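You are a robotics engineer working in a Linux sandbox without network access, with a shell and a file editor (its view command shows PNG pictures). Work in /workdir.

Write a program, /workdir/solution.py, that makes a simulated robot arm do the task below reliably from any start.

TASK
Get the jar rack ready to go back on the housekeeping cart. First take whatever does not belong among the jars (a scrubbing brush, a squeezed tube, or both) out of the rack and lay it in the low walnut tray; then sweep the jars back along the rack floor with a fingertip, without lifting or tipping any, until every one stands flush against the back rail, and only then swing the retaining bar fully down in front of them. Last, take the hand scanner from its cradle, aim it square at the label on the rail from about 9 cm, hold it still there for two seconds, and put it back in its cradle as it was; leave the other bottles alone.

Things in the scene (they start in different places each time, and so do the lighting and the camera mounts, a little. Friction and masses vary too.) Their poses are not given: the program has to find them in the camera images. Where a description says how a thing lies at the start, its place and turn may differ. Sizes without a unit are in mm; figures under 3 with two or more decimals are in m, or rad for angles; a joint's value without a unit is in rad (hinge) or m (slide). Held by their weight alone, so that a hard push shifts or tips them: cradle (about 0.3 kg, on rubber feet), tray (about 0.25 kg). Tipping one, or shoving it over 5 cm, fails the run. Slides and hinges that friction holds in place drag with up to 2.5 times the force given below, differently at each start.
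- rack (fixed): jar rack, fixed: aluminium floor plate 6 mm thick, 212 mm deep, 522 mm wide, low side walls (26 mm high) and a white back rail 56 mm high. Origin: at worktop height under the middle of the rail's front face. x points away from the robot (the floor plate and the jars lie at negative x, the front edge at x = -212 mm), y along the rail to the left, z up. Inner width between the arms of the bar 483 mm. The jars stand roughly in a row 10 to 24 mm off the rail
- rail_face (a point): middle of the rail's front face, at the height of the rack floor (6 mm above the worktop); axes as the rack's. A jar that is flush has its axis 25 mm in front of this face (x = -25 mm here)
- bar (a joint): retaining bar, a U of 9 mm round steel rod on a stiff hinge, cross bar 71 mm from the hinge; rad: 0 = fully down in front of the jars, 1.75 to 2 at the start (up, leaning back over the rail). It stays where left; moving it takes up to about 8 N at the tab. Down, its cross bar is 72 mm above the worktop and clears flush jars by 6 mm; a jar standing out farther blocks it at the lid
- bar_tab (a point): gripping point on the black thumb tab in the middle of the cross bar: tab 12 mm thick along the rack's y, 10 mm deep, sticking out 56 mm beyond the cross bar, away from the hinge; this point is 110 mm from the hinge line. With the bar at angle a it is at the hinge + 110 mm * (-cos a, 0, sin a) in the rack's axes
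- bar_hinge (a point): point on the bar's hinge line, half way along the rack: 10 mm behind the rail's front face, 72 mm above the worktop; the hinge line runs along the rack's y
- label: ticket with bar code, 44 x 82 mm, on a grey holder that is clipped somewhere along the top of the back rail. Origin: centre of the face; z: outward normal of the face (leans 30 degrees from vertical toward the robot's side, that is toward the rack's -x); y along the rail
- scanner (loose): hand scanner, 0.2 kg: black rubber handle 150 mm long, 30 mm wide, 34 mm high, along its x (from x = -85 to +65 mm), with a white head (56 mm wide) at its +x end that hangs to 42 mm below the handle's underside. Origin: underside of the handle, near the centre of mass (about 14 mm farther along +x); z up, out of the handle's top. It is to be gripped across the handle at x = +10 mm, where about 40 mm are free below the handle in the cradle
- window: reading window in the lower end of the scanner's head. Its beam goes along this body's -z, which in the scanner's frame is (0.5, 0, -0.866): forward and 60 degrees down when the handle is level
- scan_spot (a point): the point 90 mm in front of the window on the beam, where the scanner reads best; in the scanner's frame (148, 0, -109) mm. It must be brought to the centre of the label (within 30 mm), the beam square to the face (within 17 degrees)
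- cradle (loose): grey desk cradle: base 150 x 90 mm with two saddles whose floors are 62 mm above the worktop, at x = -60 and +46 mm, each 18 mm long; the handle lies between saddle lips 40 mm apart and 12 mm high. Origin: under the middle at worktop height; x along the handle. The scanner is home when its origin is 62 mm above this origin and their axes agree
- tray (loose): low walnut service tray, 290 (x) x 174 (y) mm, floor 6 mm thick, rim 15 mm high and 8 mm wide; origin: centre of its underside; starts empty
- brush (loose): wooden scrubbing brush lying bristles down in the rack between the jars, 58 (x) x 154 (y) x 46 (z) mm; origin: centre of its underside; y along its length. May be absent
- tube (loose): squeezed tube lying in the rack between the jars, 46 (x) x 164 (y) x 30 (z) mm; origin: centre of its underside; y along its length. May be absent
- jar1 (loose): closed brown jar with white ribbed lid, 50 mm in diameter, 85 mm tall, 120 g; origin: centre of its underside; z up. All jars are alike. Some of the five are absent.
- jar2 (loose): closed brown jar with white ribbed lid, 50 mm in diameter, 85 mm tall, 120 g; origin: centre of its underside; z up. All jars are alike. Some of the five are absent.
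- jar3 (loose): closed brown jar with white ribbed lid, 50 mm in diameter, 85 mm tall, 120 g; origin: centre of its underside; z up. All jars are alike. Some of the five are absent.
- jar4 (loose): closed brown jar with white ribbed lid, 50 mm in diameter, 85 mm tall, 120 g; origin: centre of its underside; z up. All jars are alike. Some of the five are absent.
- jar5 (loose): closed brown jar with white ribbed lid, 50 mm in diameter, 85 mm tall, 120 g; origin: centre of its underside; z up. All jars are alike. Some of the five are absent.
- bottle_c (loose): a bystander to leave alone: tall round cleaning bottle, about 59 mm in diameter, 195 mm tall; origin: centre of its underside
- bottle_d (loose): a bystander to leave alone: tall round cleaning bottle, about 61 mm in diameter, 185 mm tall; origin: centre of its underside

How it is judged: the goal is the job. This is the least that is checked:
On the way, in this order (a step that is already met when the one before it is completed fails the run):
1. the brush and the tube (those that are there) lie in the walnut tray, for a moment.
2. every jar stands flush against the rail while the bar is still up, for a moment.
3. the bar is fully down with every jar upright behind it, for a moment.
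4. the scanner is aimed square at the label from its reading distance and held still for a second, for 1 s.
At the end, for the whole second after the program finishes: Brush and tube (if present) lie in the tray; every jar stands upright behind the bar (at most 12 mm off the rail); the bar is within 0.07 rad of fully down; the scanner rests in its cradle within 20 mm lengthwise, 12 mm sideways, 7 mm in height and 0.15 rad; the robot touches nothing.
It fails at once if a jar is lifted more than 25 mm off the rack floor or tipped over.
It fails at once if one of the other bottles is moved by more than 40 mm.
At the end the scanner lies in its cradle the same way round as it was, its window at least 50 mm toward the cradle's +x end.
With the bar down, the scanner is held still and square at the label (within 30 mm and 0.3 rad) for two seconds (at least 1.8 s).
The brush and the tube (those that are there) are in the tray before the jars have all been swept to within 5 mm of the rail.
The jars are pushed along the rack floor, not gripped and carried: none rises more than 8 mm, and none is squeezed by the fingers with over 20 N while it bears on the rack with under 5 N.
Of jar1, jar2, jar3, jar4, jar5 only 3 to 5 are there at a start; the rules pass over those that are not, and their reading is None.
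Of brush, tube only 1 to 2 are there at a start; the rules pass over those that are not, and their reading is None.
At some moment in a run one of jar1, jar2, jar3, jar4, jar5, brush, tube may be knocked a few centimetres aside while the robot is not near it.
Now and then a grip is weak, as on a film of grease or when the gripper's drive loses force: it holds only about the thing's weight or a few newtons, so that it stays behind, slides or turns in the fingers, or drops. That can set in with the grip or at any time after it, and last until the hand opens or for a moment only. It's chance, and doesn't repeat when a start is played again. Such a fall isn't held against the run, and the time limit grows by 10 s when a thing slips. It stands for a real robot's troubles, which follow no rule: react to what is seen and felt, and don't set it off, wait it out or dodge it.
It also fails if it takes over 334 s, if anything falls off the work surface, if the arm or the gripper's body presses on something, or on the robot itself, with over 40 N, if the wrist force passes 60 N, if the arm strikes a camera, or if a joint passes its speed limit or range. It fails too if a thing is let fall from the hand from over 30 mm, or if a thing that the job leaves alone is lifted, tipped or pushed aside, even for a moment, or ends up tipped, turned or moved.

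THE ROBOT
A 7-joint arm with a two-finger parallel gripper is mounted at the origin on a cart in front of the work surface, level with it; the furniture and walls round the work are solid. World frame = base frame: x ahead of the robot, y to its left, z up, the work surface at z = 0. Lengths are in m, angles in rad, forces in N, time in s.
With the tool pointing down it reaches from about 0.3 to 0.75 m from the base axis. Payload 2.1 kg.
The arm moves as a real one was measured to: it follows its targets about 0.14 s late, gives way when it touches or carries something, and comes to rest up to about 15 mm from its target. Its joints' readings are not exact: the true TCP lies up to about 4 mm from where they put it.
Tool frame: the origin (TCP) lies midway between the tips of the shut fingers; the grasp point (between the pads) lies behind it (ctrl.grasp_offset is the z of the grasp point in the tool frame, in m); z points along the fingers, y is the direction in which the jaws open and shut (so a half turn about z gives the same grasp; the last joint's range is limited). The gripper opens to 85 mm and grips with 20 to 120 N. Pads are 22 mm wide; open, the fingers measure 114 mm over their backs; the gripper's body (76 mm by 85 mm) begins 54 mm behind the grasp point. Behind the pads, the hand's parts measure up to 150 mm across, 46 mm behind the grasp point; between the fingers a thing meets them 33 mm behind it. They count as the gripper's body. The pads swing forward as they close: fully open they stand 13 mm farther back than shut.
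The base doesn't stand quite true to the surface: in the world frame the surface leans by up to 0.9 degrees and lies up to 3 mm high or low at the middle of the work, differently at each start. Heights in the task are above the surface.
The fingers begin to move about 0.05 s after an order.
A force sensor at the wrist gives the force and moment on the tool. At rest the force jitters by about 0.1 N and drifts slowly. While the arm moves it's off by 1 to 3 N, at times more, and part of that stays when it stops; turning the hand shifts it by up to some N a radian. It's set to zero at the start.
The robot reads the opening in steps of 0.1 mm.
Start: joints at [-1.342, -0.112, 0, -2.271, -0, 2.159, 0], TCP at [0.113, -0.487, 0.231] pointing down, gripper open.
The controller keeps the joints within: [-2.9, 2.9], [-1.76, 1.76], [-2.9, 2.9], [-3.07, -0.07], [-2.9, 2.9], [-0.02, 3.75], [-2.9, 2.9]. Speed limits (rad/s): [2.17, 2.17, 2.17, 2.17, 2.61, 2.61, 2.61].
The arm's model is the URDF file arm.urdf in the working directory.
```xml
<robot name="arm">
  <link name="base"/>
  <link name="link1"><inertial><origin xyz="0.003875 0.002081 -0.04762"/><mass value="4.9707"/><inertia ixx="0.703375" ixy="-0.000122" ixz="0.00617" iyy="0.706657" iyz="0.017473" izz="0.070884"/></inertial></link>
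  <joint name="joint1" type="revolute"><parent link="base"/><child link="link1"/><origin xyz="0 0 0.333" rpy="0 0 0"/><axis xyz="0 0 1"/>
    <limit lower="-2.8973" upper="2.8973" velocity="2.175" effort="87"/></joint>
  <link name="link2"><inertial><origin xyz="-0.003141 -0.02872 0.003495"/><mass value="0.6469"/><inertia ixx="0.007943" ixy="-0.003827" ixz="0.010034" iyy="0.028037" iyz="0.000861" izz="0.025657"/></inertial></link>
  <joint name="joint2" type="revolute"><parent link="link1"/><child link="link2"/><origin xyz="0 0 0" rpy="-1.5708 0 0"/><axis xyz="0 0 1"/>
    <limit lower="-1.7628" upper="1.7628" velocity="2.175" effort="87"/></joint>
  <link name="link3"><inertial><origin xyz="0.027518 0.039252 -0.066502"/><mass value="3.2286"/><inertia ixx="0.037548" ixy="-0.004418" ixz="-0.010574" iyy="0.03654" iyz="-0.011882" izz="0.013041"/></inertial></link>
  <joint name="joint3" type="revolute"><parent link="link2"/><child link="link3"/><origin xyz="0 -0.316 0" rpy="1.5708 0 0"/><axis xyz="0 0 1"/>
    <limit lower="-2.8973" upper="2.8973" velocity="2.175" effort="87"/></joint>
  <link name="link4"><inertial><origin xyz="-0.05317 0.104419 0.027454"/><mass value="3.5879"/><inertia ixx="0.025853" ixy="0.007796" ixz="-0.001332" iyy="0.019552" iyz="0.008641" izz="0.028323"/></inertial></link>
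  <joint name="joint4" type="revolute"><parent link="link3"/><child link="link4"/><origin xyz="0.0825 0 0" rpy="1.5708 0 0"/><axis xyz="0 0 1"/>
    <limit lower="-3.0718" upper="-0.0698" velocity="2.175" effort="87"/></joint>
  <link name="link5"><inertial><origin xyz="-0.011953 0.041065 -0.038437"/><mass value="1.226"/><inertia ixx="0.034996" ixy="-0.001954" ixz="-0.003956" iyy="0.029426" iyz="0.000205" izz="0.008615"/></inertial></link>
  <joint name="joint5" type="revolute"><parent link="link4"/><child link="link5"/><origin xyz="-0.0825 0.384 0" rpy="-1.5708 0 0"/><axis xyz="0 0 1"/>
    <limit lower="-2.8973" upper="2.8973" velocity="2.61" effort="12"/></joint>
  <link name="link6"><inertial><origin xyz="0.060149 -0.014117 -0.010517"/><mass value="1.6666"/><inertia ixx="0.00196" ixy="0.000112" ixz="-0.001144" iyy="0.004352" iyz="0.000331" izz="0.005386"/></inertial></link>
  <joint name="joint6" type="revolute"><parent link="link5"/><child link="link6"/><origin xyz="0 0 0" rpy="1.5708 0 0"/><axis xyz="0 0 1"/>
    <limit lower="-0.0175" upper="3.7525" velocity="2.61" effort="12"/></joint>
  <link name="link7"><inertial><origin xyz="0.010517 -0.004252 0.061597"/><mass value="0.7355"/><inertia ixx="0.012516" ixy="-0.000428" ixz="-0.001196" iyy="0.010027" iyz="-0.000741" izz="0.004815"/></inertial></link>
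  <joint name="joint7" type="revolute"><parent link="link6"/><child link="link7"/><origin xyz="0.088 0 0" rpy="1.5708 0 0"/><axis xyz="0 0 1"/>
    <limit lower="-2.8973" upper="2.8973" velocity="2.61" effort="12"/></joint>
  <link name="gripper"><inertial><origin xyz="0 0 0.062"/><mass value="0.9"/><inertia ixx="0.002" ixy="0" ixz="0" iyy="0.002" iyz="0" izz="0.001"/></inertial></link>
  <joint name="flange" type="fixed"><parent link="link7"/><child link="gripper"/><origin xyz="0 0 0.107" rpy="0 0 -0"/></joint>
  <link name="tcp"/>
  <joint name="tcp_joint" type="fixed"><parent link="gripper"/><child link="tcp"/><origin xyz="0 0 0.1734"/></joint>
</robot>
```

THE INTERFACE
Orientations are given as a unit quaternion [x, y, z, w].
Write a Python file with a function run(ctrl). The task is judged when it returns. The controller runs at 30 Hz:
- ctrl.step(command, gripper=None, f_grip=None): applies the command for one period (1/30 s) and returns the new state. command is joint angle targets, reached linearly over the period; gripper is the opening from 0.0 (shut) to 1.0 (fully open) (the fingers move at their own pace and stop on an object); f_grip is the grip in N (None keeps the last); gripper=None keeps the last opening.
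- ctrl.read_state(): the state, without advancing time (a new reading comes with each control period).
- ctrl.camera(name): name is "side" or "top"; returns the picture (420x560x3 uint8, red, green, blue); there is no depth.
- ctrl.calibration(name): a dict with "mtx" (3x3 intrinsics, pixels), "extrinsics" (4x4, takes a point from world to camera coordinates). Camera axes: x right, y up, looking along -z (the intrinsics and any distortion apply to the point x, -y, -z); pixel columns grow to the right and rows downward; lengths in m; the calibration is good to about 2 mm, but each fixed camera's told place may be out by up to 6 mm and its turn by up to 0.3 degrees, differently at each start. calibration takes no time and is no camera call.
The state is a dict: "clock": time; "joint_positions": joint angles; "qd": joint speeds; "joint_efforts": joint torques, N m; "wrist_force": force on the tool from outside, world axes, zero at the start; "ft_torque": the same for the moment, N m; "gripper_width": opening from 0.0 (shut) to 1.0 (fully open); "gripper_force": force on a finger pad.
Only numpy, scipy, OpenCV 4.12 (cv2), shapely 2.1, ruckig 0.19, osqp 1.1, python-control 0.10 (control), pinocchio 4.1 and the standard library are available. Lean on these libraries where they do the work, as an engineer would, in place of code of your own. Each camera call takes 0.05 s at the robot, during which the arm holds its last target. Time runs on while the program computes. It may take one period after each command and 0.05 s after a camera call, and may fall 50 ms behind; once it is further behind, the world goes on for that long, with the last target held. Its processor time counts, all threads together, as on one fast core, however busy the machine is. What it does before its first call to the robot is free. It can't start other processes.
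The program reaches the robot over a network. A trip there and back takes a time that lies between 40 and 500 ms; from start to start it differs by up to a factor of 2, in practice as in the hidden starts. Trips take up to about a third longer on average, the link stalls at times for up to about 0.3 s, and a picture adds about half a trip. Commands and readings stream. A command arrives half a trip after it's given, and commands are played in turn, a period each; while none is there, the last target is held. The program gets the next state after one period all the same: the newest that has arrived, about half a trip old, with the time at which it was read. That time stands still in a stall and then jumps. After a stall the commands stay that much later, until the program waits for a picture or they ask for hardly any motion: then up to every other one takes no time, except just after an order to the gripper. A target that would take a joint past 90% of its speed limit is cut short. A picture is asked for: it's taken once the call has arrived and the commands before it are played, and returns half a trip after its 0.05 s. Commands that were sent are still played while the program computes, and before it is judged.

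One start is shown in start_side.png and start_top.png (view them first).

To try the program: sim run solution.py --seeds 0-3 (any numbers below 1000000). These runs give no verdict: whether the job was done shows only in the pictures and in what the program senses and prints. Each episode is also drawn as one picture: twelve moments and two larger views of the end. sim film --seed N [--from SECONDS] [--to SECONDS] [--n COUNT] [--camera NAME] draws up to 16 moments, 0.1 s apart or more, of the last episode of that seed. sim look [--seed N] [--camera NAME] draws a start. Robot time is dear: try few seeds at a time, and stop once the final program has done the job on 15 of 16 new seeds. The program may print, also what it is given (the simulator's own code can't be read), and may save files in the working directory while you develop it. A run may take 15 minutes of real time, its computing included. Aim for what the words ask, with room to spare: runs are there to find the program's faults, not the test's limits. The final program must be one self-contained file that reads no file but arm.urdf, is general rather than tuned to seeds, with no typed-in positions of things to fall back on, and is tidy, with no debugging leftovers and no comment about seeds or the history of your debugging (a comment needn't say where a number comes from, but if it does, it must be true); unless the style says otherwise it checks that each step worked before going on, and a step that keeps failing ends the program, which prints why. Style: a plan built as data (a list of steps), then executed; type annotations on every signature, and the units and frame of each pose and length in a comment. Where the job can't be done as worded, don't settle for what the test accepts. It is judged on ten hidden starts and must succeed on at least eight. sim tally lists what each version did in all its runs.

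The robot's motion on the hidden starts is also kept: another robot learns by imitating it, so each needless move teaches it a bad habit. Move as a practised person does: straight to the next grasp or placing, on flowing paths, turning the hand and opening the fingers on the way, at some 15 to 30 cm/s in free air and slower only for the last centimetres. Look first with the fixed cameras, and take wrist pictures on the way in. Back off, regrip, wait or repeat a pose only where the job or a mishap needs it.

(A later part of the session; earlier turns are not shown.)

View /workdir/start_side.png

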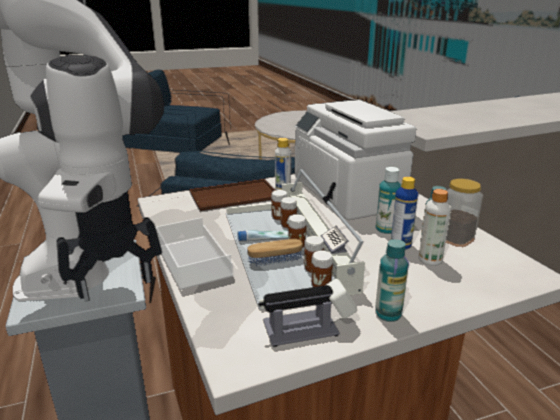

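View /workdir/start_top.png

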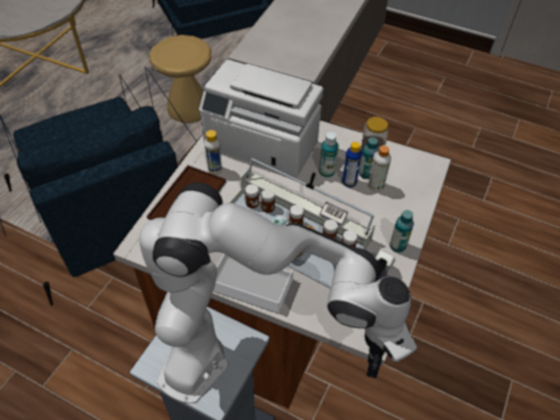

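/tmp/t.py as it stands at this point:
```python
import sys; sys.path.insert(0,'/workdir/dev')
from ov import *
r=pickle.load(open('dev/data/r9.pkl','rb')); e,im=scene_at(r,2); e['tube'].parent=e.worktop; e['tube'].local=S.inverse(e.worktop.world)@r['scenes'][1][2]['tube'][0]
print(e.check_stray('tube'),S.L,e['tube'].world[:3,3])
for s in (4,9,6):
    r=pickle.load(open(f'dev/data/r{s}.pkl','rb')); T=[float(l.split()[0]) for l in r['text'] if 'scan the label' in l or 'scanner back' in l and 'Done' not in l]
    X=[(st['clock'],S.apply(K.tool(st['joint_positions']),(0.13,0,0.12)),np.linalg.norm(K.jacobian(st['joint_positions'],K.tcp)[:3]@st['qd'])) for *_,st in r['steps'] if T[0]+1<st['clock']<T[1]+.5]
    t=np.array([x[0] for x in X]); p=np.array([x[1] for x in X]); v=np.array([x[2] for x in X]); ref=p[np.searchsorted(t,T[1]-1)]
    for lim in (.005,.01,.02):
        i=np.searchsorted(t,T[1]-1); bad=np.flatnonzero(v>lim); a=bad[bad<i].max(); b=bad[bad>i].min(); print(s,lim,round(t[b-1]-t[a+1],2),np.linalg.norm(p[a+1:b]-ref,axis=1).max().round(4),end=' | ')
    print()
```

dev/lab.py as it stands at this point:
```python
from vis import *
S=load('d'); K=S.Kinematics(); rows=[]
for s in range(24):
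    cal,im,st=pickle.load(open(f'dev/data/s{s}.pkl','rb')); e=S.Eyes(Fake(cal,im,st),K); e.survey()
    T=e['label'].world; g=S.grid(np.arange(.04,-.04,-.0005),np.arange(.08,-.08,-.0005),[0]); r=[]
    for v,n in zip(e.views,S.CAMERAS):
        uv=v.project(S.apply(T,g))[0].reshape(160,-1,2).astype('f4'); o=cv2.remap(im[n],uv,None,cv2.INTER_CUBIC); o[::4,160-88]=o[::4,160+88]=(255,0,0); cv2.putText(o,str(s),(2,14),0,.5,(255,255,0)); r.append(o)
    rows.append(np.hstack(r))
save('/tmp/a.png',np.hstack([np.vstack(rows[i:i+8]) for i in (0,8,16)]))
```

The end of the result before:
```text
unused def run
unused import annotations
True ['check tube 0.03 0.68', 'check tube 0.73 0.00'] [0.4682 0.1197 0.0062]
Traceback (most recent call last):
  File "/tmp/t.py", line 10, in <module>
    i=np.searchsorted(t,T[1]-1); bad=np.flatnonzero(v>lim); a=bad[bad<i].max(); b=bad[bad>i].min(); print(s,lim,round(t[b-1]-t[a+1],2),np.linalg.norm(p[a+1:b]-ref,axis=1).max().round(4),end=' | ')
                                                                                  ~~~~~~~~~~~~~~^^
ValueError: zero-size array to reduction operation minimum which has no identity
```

```bash
cd /workdir; sed -i 's/T\[1\]+.5\]/T[1]+1.2]/' /tmp/t.py; python /tmp/t.py
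```

```text
True ['check tube 0.03 0.68', 'check tube 0.73 0.00'] [0.4682 0.1197 0.0062]
4 0.005 2.73 0.0014 | 4 0.01 2.83 0.0014 | 4 0.02 2.89 0.0018 | 
9 0.005 2.8 0.002 | 9 0.01 2.87 0.0022 | 9 0.02 2.93 0.0026 | 
6 0.005 2.81 0.001 | 6 0.01 2.84 0.001 | 6 0.02 2.91 0.0012 |
```

```bash
cd /workdir; md5sum solution.py; grep -n 'LOG\|seed' solution.py; sim run solution.py --seeds 100-103
```

```text
31cb786eaf42bb12f42a2f6d6245c44f  solution.py
seed 100: ran (40.28 s, 1.65 s of it while the program computed)
  peaks (forces smoothed over 0.04 s; joint_speed as a share of its limit): {'wrist_N': 21.36, 'joint_speed': 0.42}
  printed:
      0.0 s: find everything
      0.0 s: lay the tube in the tray
      9.5 s: sweep the jars to the rail
     18.9 s: swing the bar down
     25.2 s: take the scanner
     28.8 s: scan the label
     33.6 s: put the scanner back
     37.3 s: look the job over
    Done: rack cleared, jars flush, bar down, label scanned, scanner back in its cradle.
seed 101: ran (59.28 s, 2.18 s of it while the program computed)
  peaks (forces smoothed over 0.04 s; joint_speed as a share of its limit): {'wrist_N': 20.18, 'joint_speed': 0.49}
  printed:
      0.0 s: find everything
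      0.0 s: lay the tube in the tray
      9.8 s: lay the brush in the tray
     15.7 s: failed: the brush slipped from the fingers
     16.0 s: lay the brush in the tray
     21.9 s: sweep the jars to the rail
     33.4 s: swing the bar down
     36.5 s: sweep the jars to the rail
     39.6 s: swing the bar down
     45.5 s: take the scanner
     48.8 s: scan the label
     53.3 s: put the scanner back
     56.5 s: look the job over
    Done: rack cleared, jars flush, bar down, label scanned, scanner back in its cradle.
seed 102: ran (40.18 s, 1.88 s of it while the program computed)
  peaks (forces smoothed over 0.04 s; joint_speed as a share of its limit): {'wrist_N': 21.06, 'joint_speed': 0.4}
  printed:
      0.0 s: find everything
      0.0 s: lay the tube in the tray
      9.4 s: sweep the jars to the rail
     20.5 s: swing the bar down
     26.7 s: take the scanner
     30.3 s: scan the label
     34.5 s: put the scanner back
     37.5 s: look the job over
    Done: rack cleared, jars flush, bar down, label scanned, scanner back in its cradle.
seed 103: ran (39.38 s, 1.68 s of it while the program computed)
  peaks (forces smoothed over 0.04 s; joint_speed as a share of its limit): {'wrist_N': 20.55, 'joint_speed': 0.48}
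  printed:
      0.0 s: find everything
      0.0 s: lay the brush in the tray
      9.6 s: sweep the jars to the rail
     18.9 s: swing the bar down
     25.2 s: take the scanner
     28.5 s: scan the label
     33.2 s: put the scanner back
     36.6 s: look the job over
    Done: rack cleared, jars flush, bar down, label scanned, scanner back in its cradle.
seed 100 drawn, picture: /workdir/pics/film_50_100.png
seed 101 drawn, picture: /workdir/pics/film_50_101.png
seed 102 drawn, picture: /workdir/pics/film_50_102.png
seed 103 drawn, picture: /workdir/pics/film_50_103.png
4 run
```

View /workdir/pics/film_50_100.png

View /workdir/pics/film_50_101.png

View /workdir/pics/film_50_102.png

View /workdir/pics/film_50_103.png

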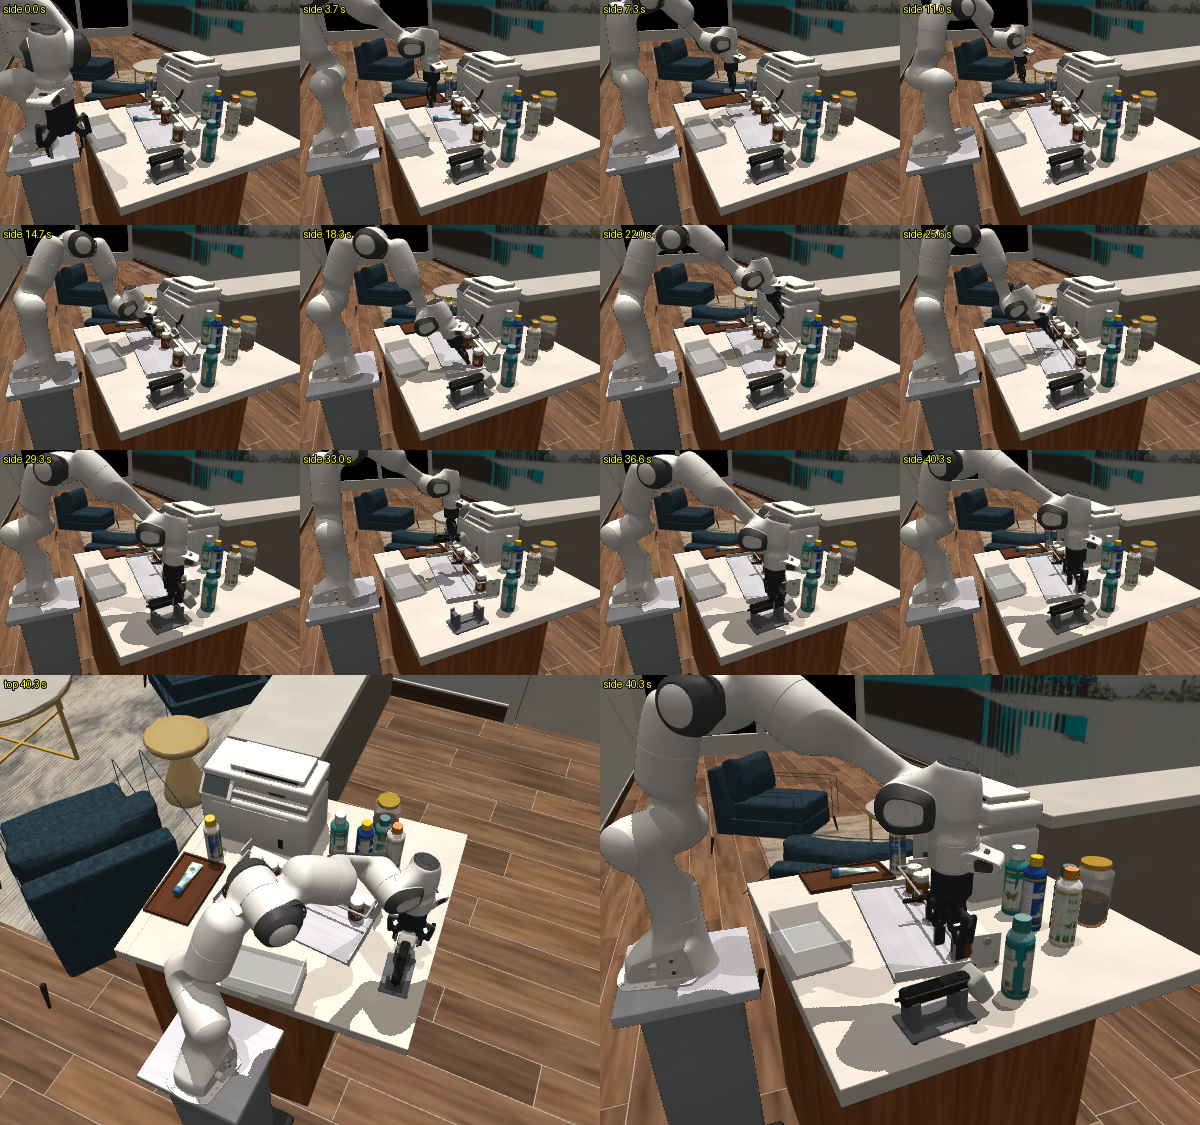

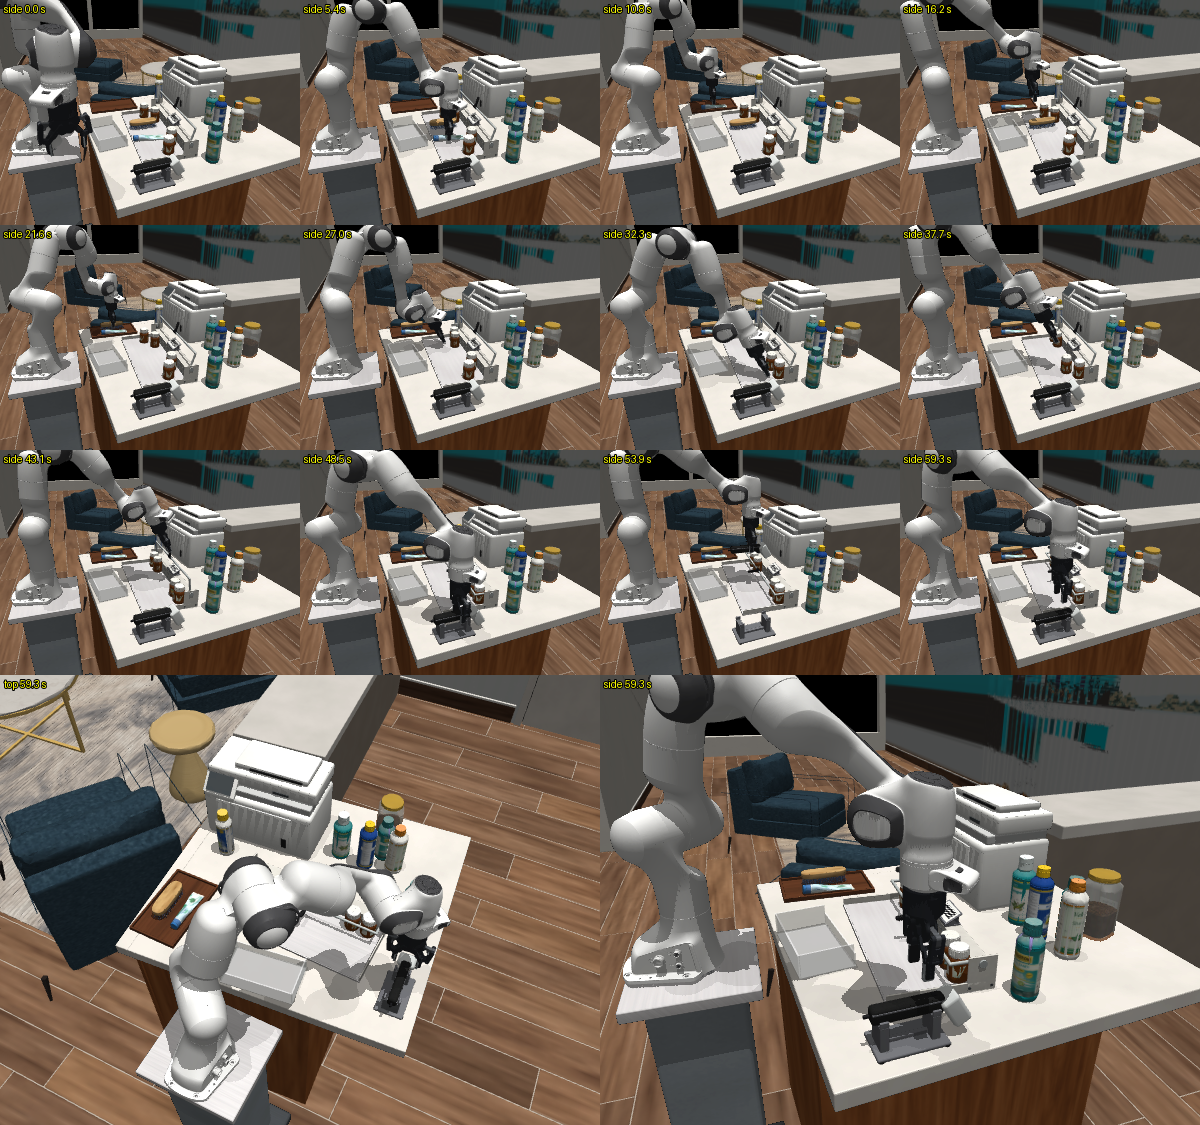

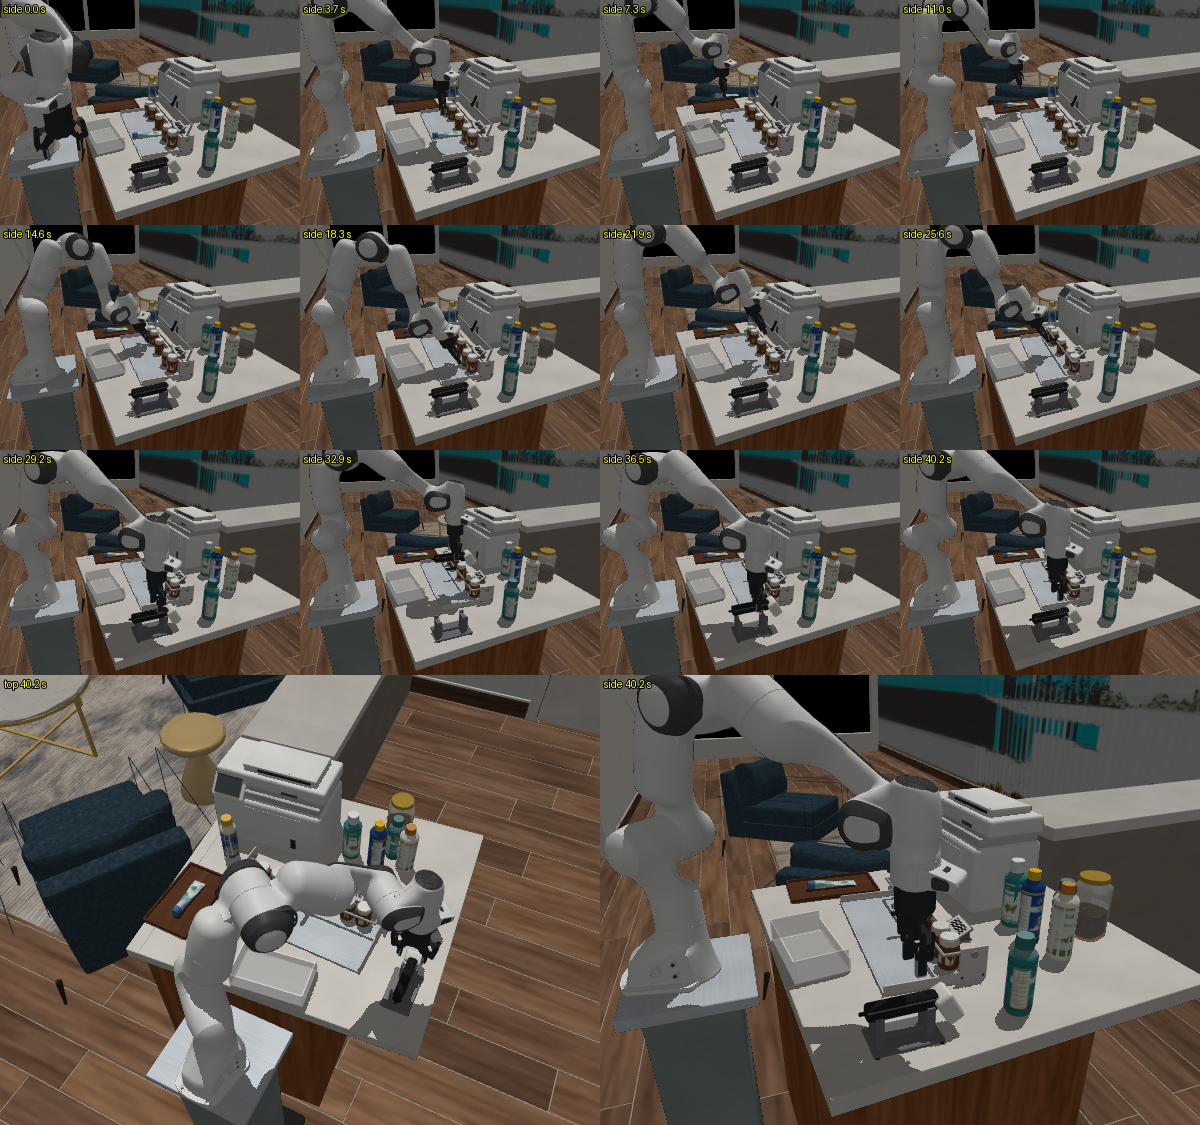

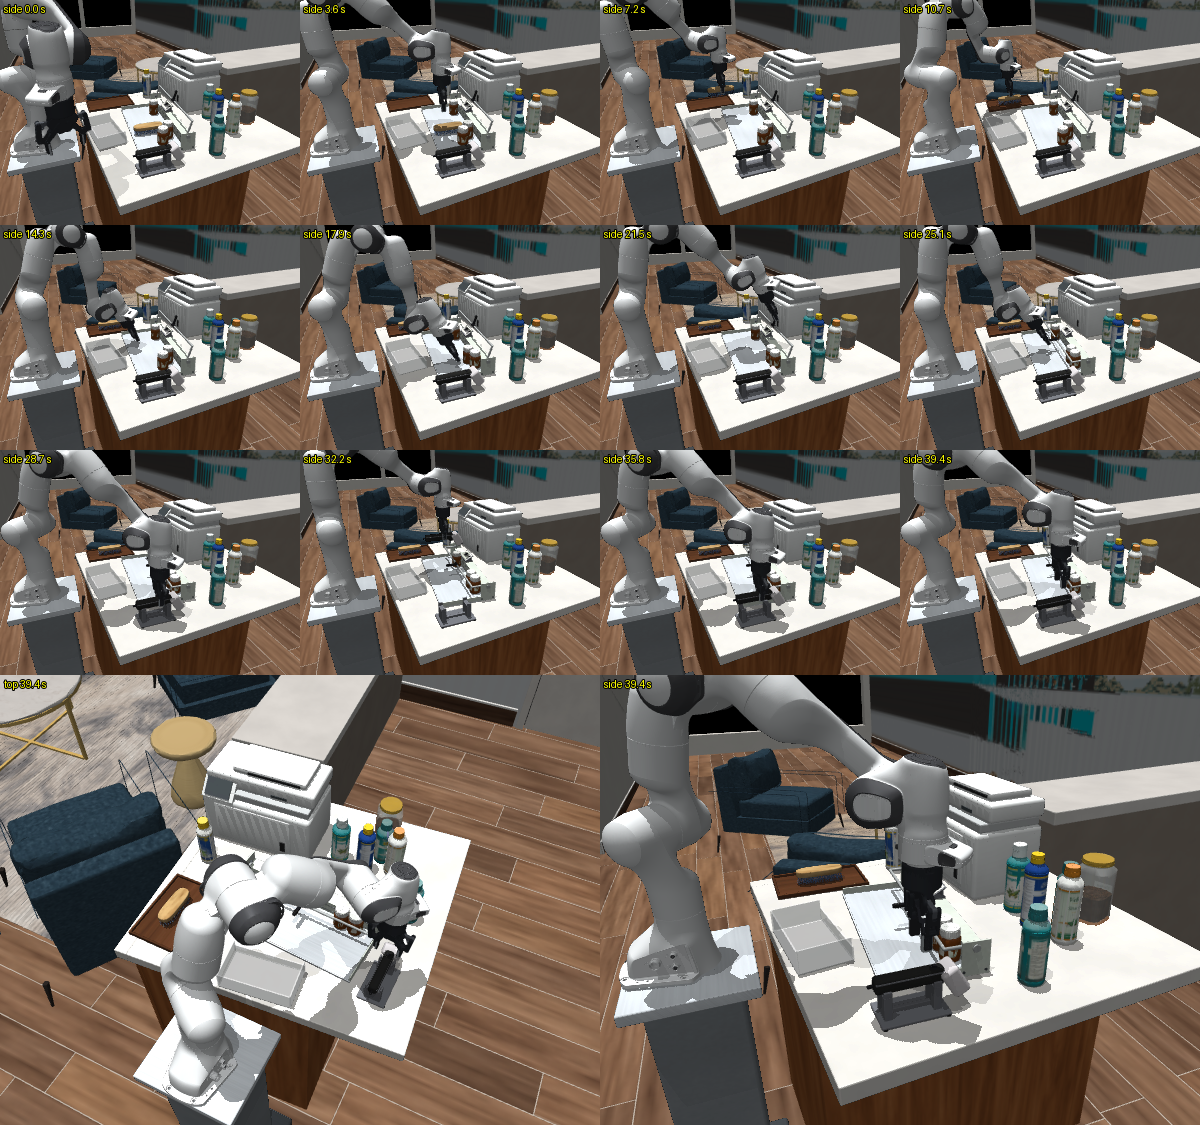

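```bash
cd /workdir; sim film --seed 101 --from 30.5 --to 38 --n 16 --camera side; sim run solution.py --seeds 104-107 | grep -v ' s: \(find\|take the\|scan the\|look the\|put the\)'
```

```text
picture: /workdir/pics/part_5_101.png
seed 104: ran (39.36 s, 1.69 s of it while the program computed)
  peaks (forces smoothed over 0.04 s; joint_speed as a share of its limit): {'wrist_N': 20.09, 'joint_speed': 0.42}
  printed:
      0.0 s: lay the tube in the tray
      9.1 s: sweep the jars to the rail
     18.4 s: swing the bar down
    Done: rack cleared, jars flush, bar down, label scanned, scanner back in its cradle.
seed 105: ran (40.16 s, 1.71 s of it while the program computed)
  peaks (forces smoothed over 0.04 s; joint_speed as a share of its limit): {'wrist_N': 19.81, 'joint_speed': 0.41}
  printed:
      0.0 s: lay the tube in the tray
      9.1 s: sweep the jars to the rail
     20.7 s: swing the bar down
    Done: rack cleared, jars flush, bar down, label scanned, scanner back in its cradle.
seed 106: ran (47.75 s, 1.72 s of it while the program computed)
  peaks (forces smoothed over 0.04 s; joint_speed as a share of its limit): {'wrist_N': 21.95, 'joint_speed': 0.47}
  printed:
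      0.0 s: lay the tube in the tray
      9.7 s: lay the brush in the tray
     18.2 s: sweep the jars to the rail
     26.5 s: swing the bar down
    Done: rack cleared, jars flush, bar down, label scanned, scanner back in its cradle.
seed 107: ran (46.94 s, 2.04 s of it while the program computed)
  peaks (forces smoothed over 0.04 s; joint_speed as a share of its limit): {'wrist_N': 19.87, 'joint_speed': 0.45}
  printed:
      0.0 s: lay the brush in the tray
      9.9 s: sweep the jars to the rail
     23.4 s: swing the bar down
     34.3 s: failed: the scanner slipped from the fingers
    Done: rack cleared, jars flush, bar down, label scanned, scanner back in its cradle.
seed 104 drawn, picture: /workdir/pics/film_54_104.png
seed 105 drawn, picture: /workdir/pics/film_54_105.png
seed 106 drawn, picture: /workdir/pics/film_54_106.png
seed 107 drawn, picture: /workdir/pics/film_54_107.png
4 run
```

View /workdir/pics/part_5_101.png

```bash
cd /workdir; cat > dev/ends.py <<'E'
import sys,glob,cv2,numpy as np
rows=[]
for s in sys.argv[1:]:
    f=max(glob.glob(f'/workdir/pics/film_*_{s}.png'),key=lambda p:int(p.split('_')[-2])); im=cv2.imread(f)
    a=cv2.resize(im[790:1050,110:470],None,fx=1.7,fy=1.7,interpolation=cv2.INTER_CUBIC); b=cv2.resize(im[825:1085,740:1100],None,fx=1.7,fy=1.7,interpolation=cv2.INTER_CUBIC)
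    c=cv2.resize(im[450:675,300:600],(589,442),interpolation=cv2.INTER_CUBIC)
    r=np.hstack([a,b,c]); cv2.putText(r,s,(5,30),0,1,(0,255,255),2); rows.append(r)
cv2.imwrite('/tmp/a.png',np.vstack(rows))
E
python dev/ends.py 104 105 106 107; sim film --seed 107 --from 33 --to 46 --n 16 --camera side
```

View /tmp/a.png

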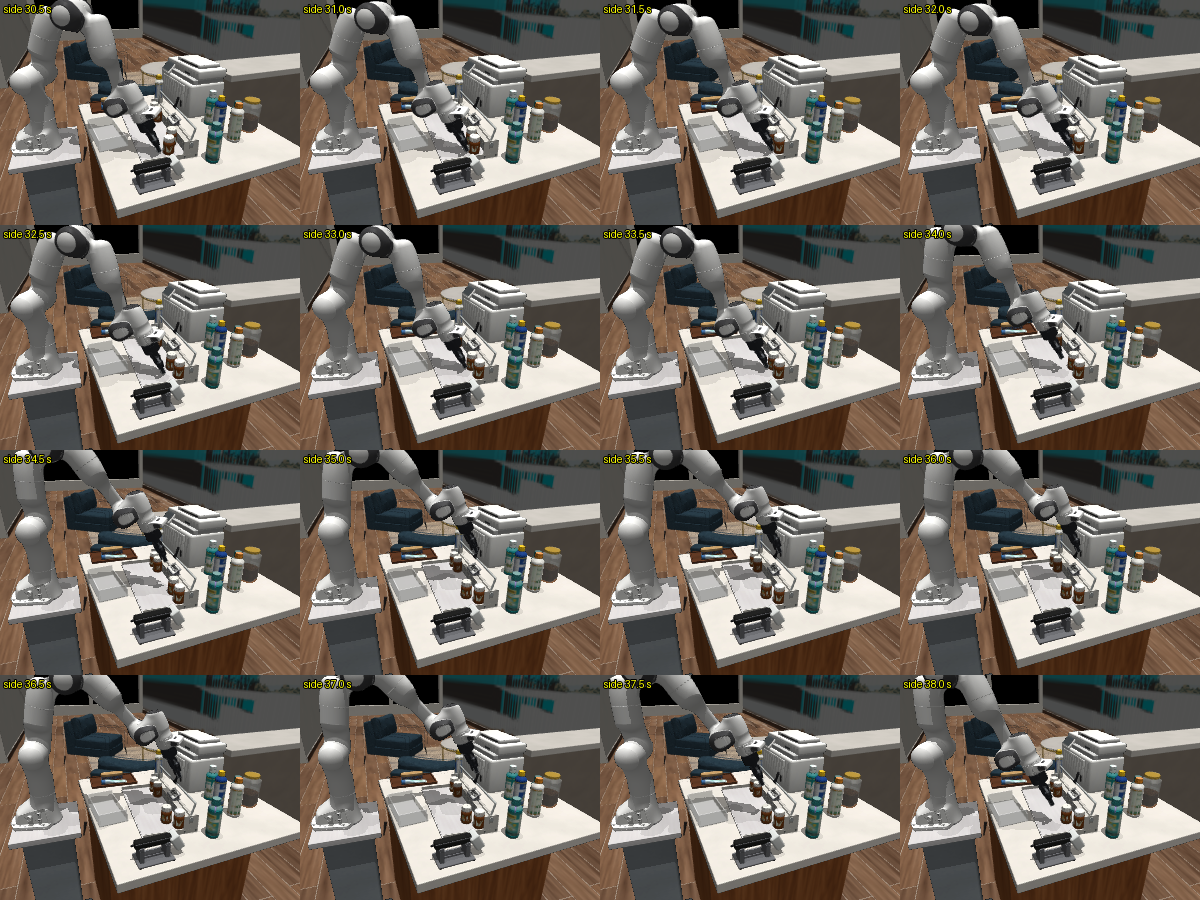

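```text
picture: /workdir/pics/part_6_107.png
```

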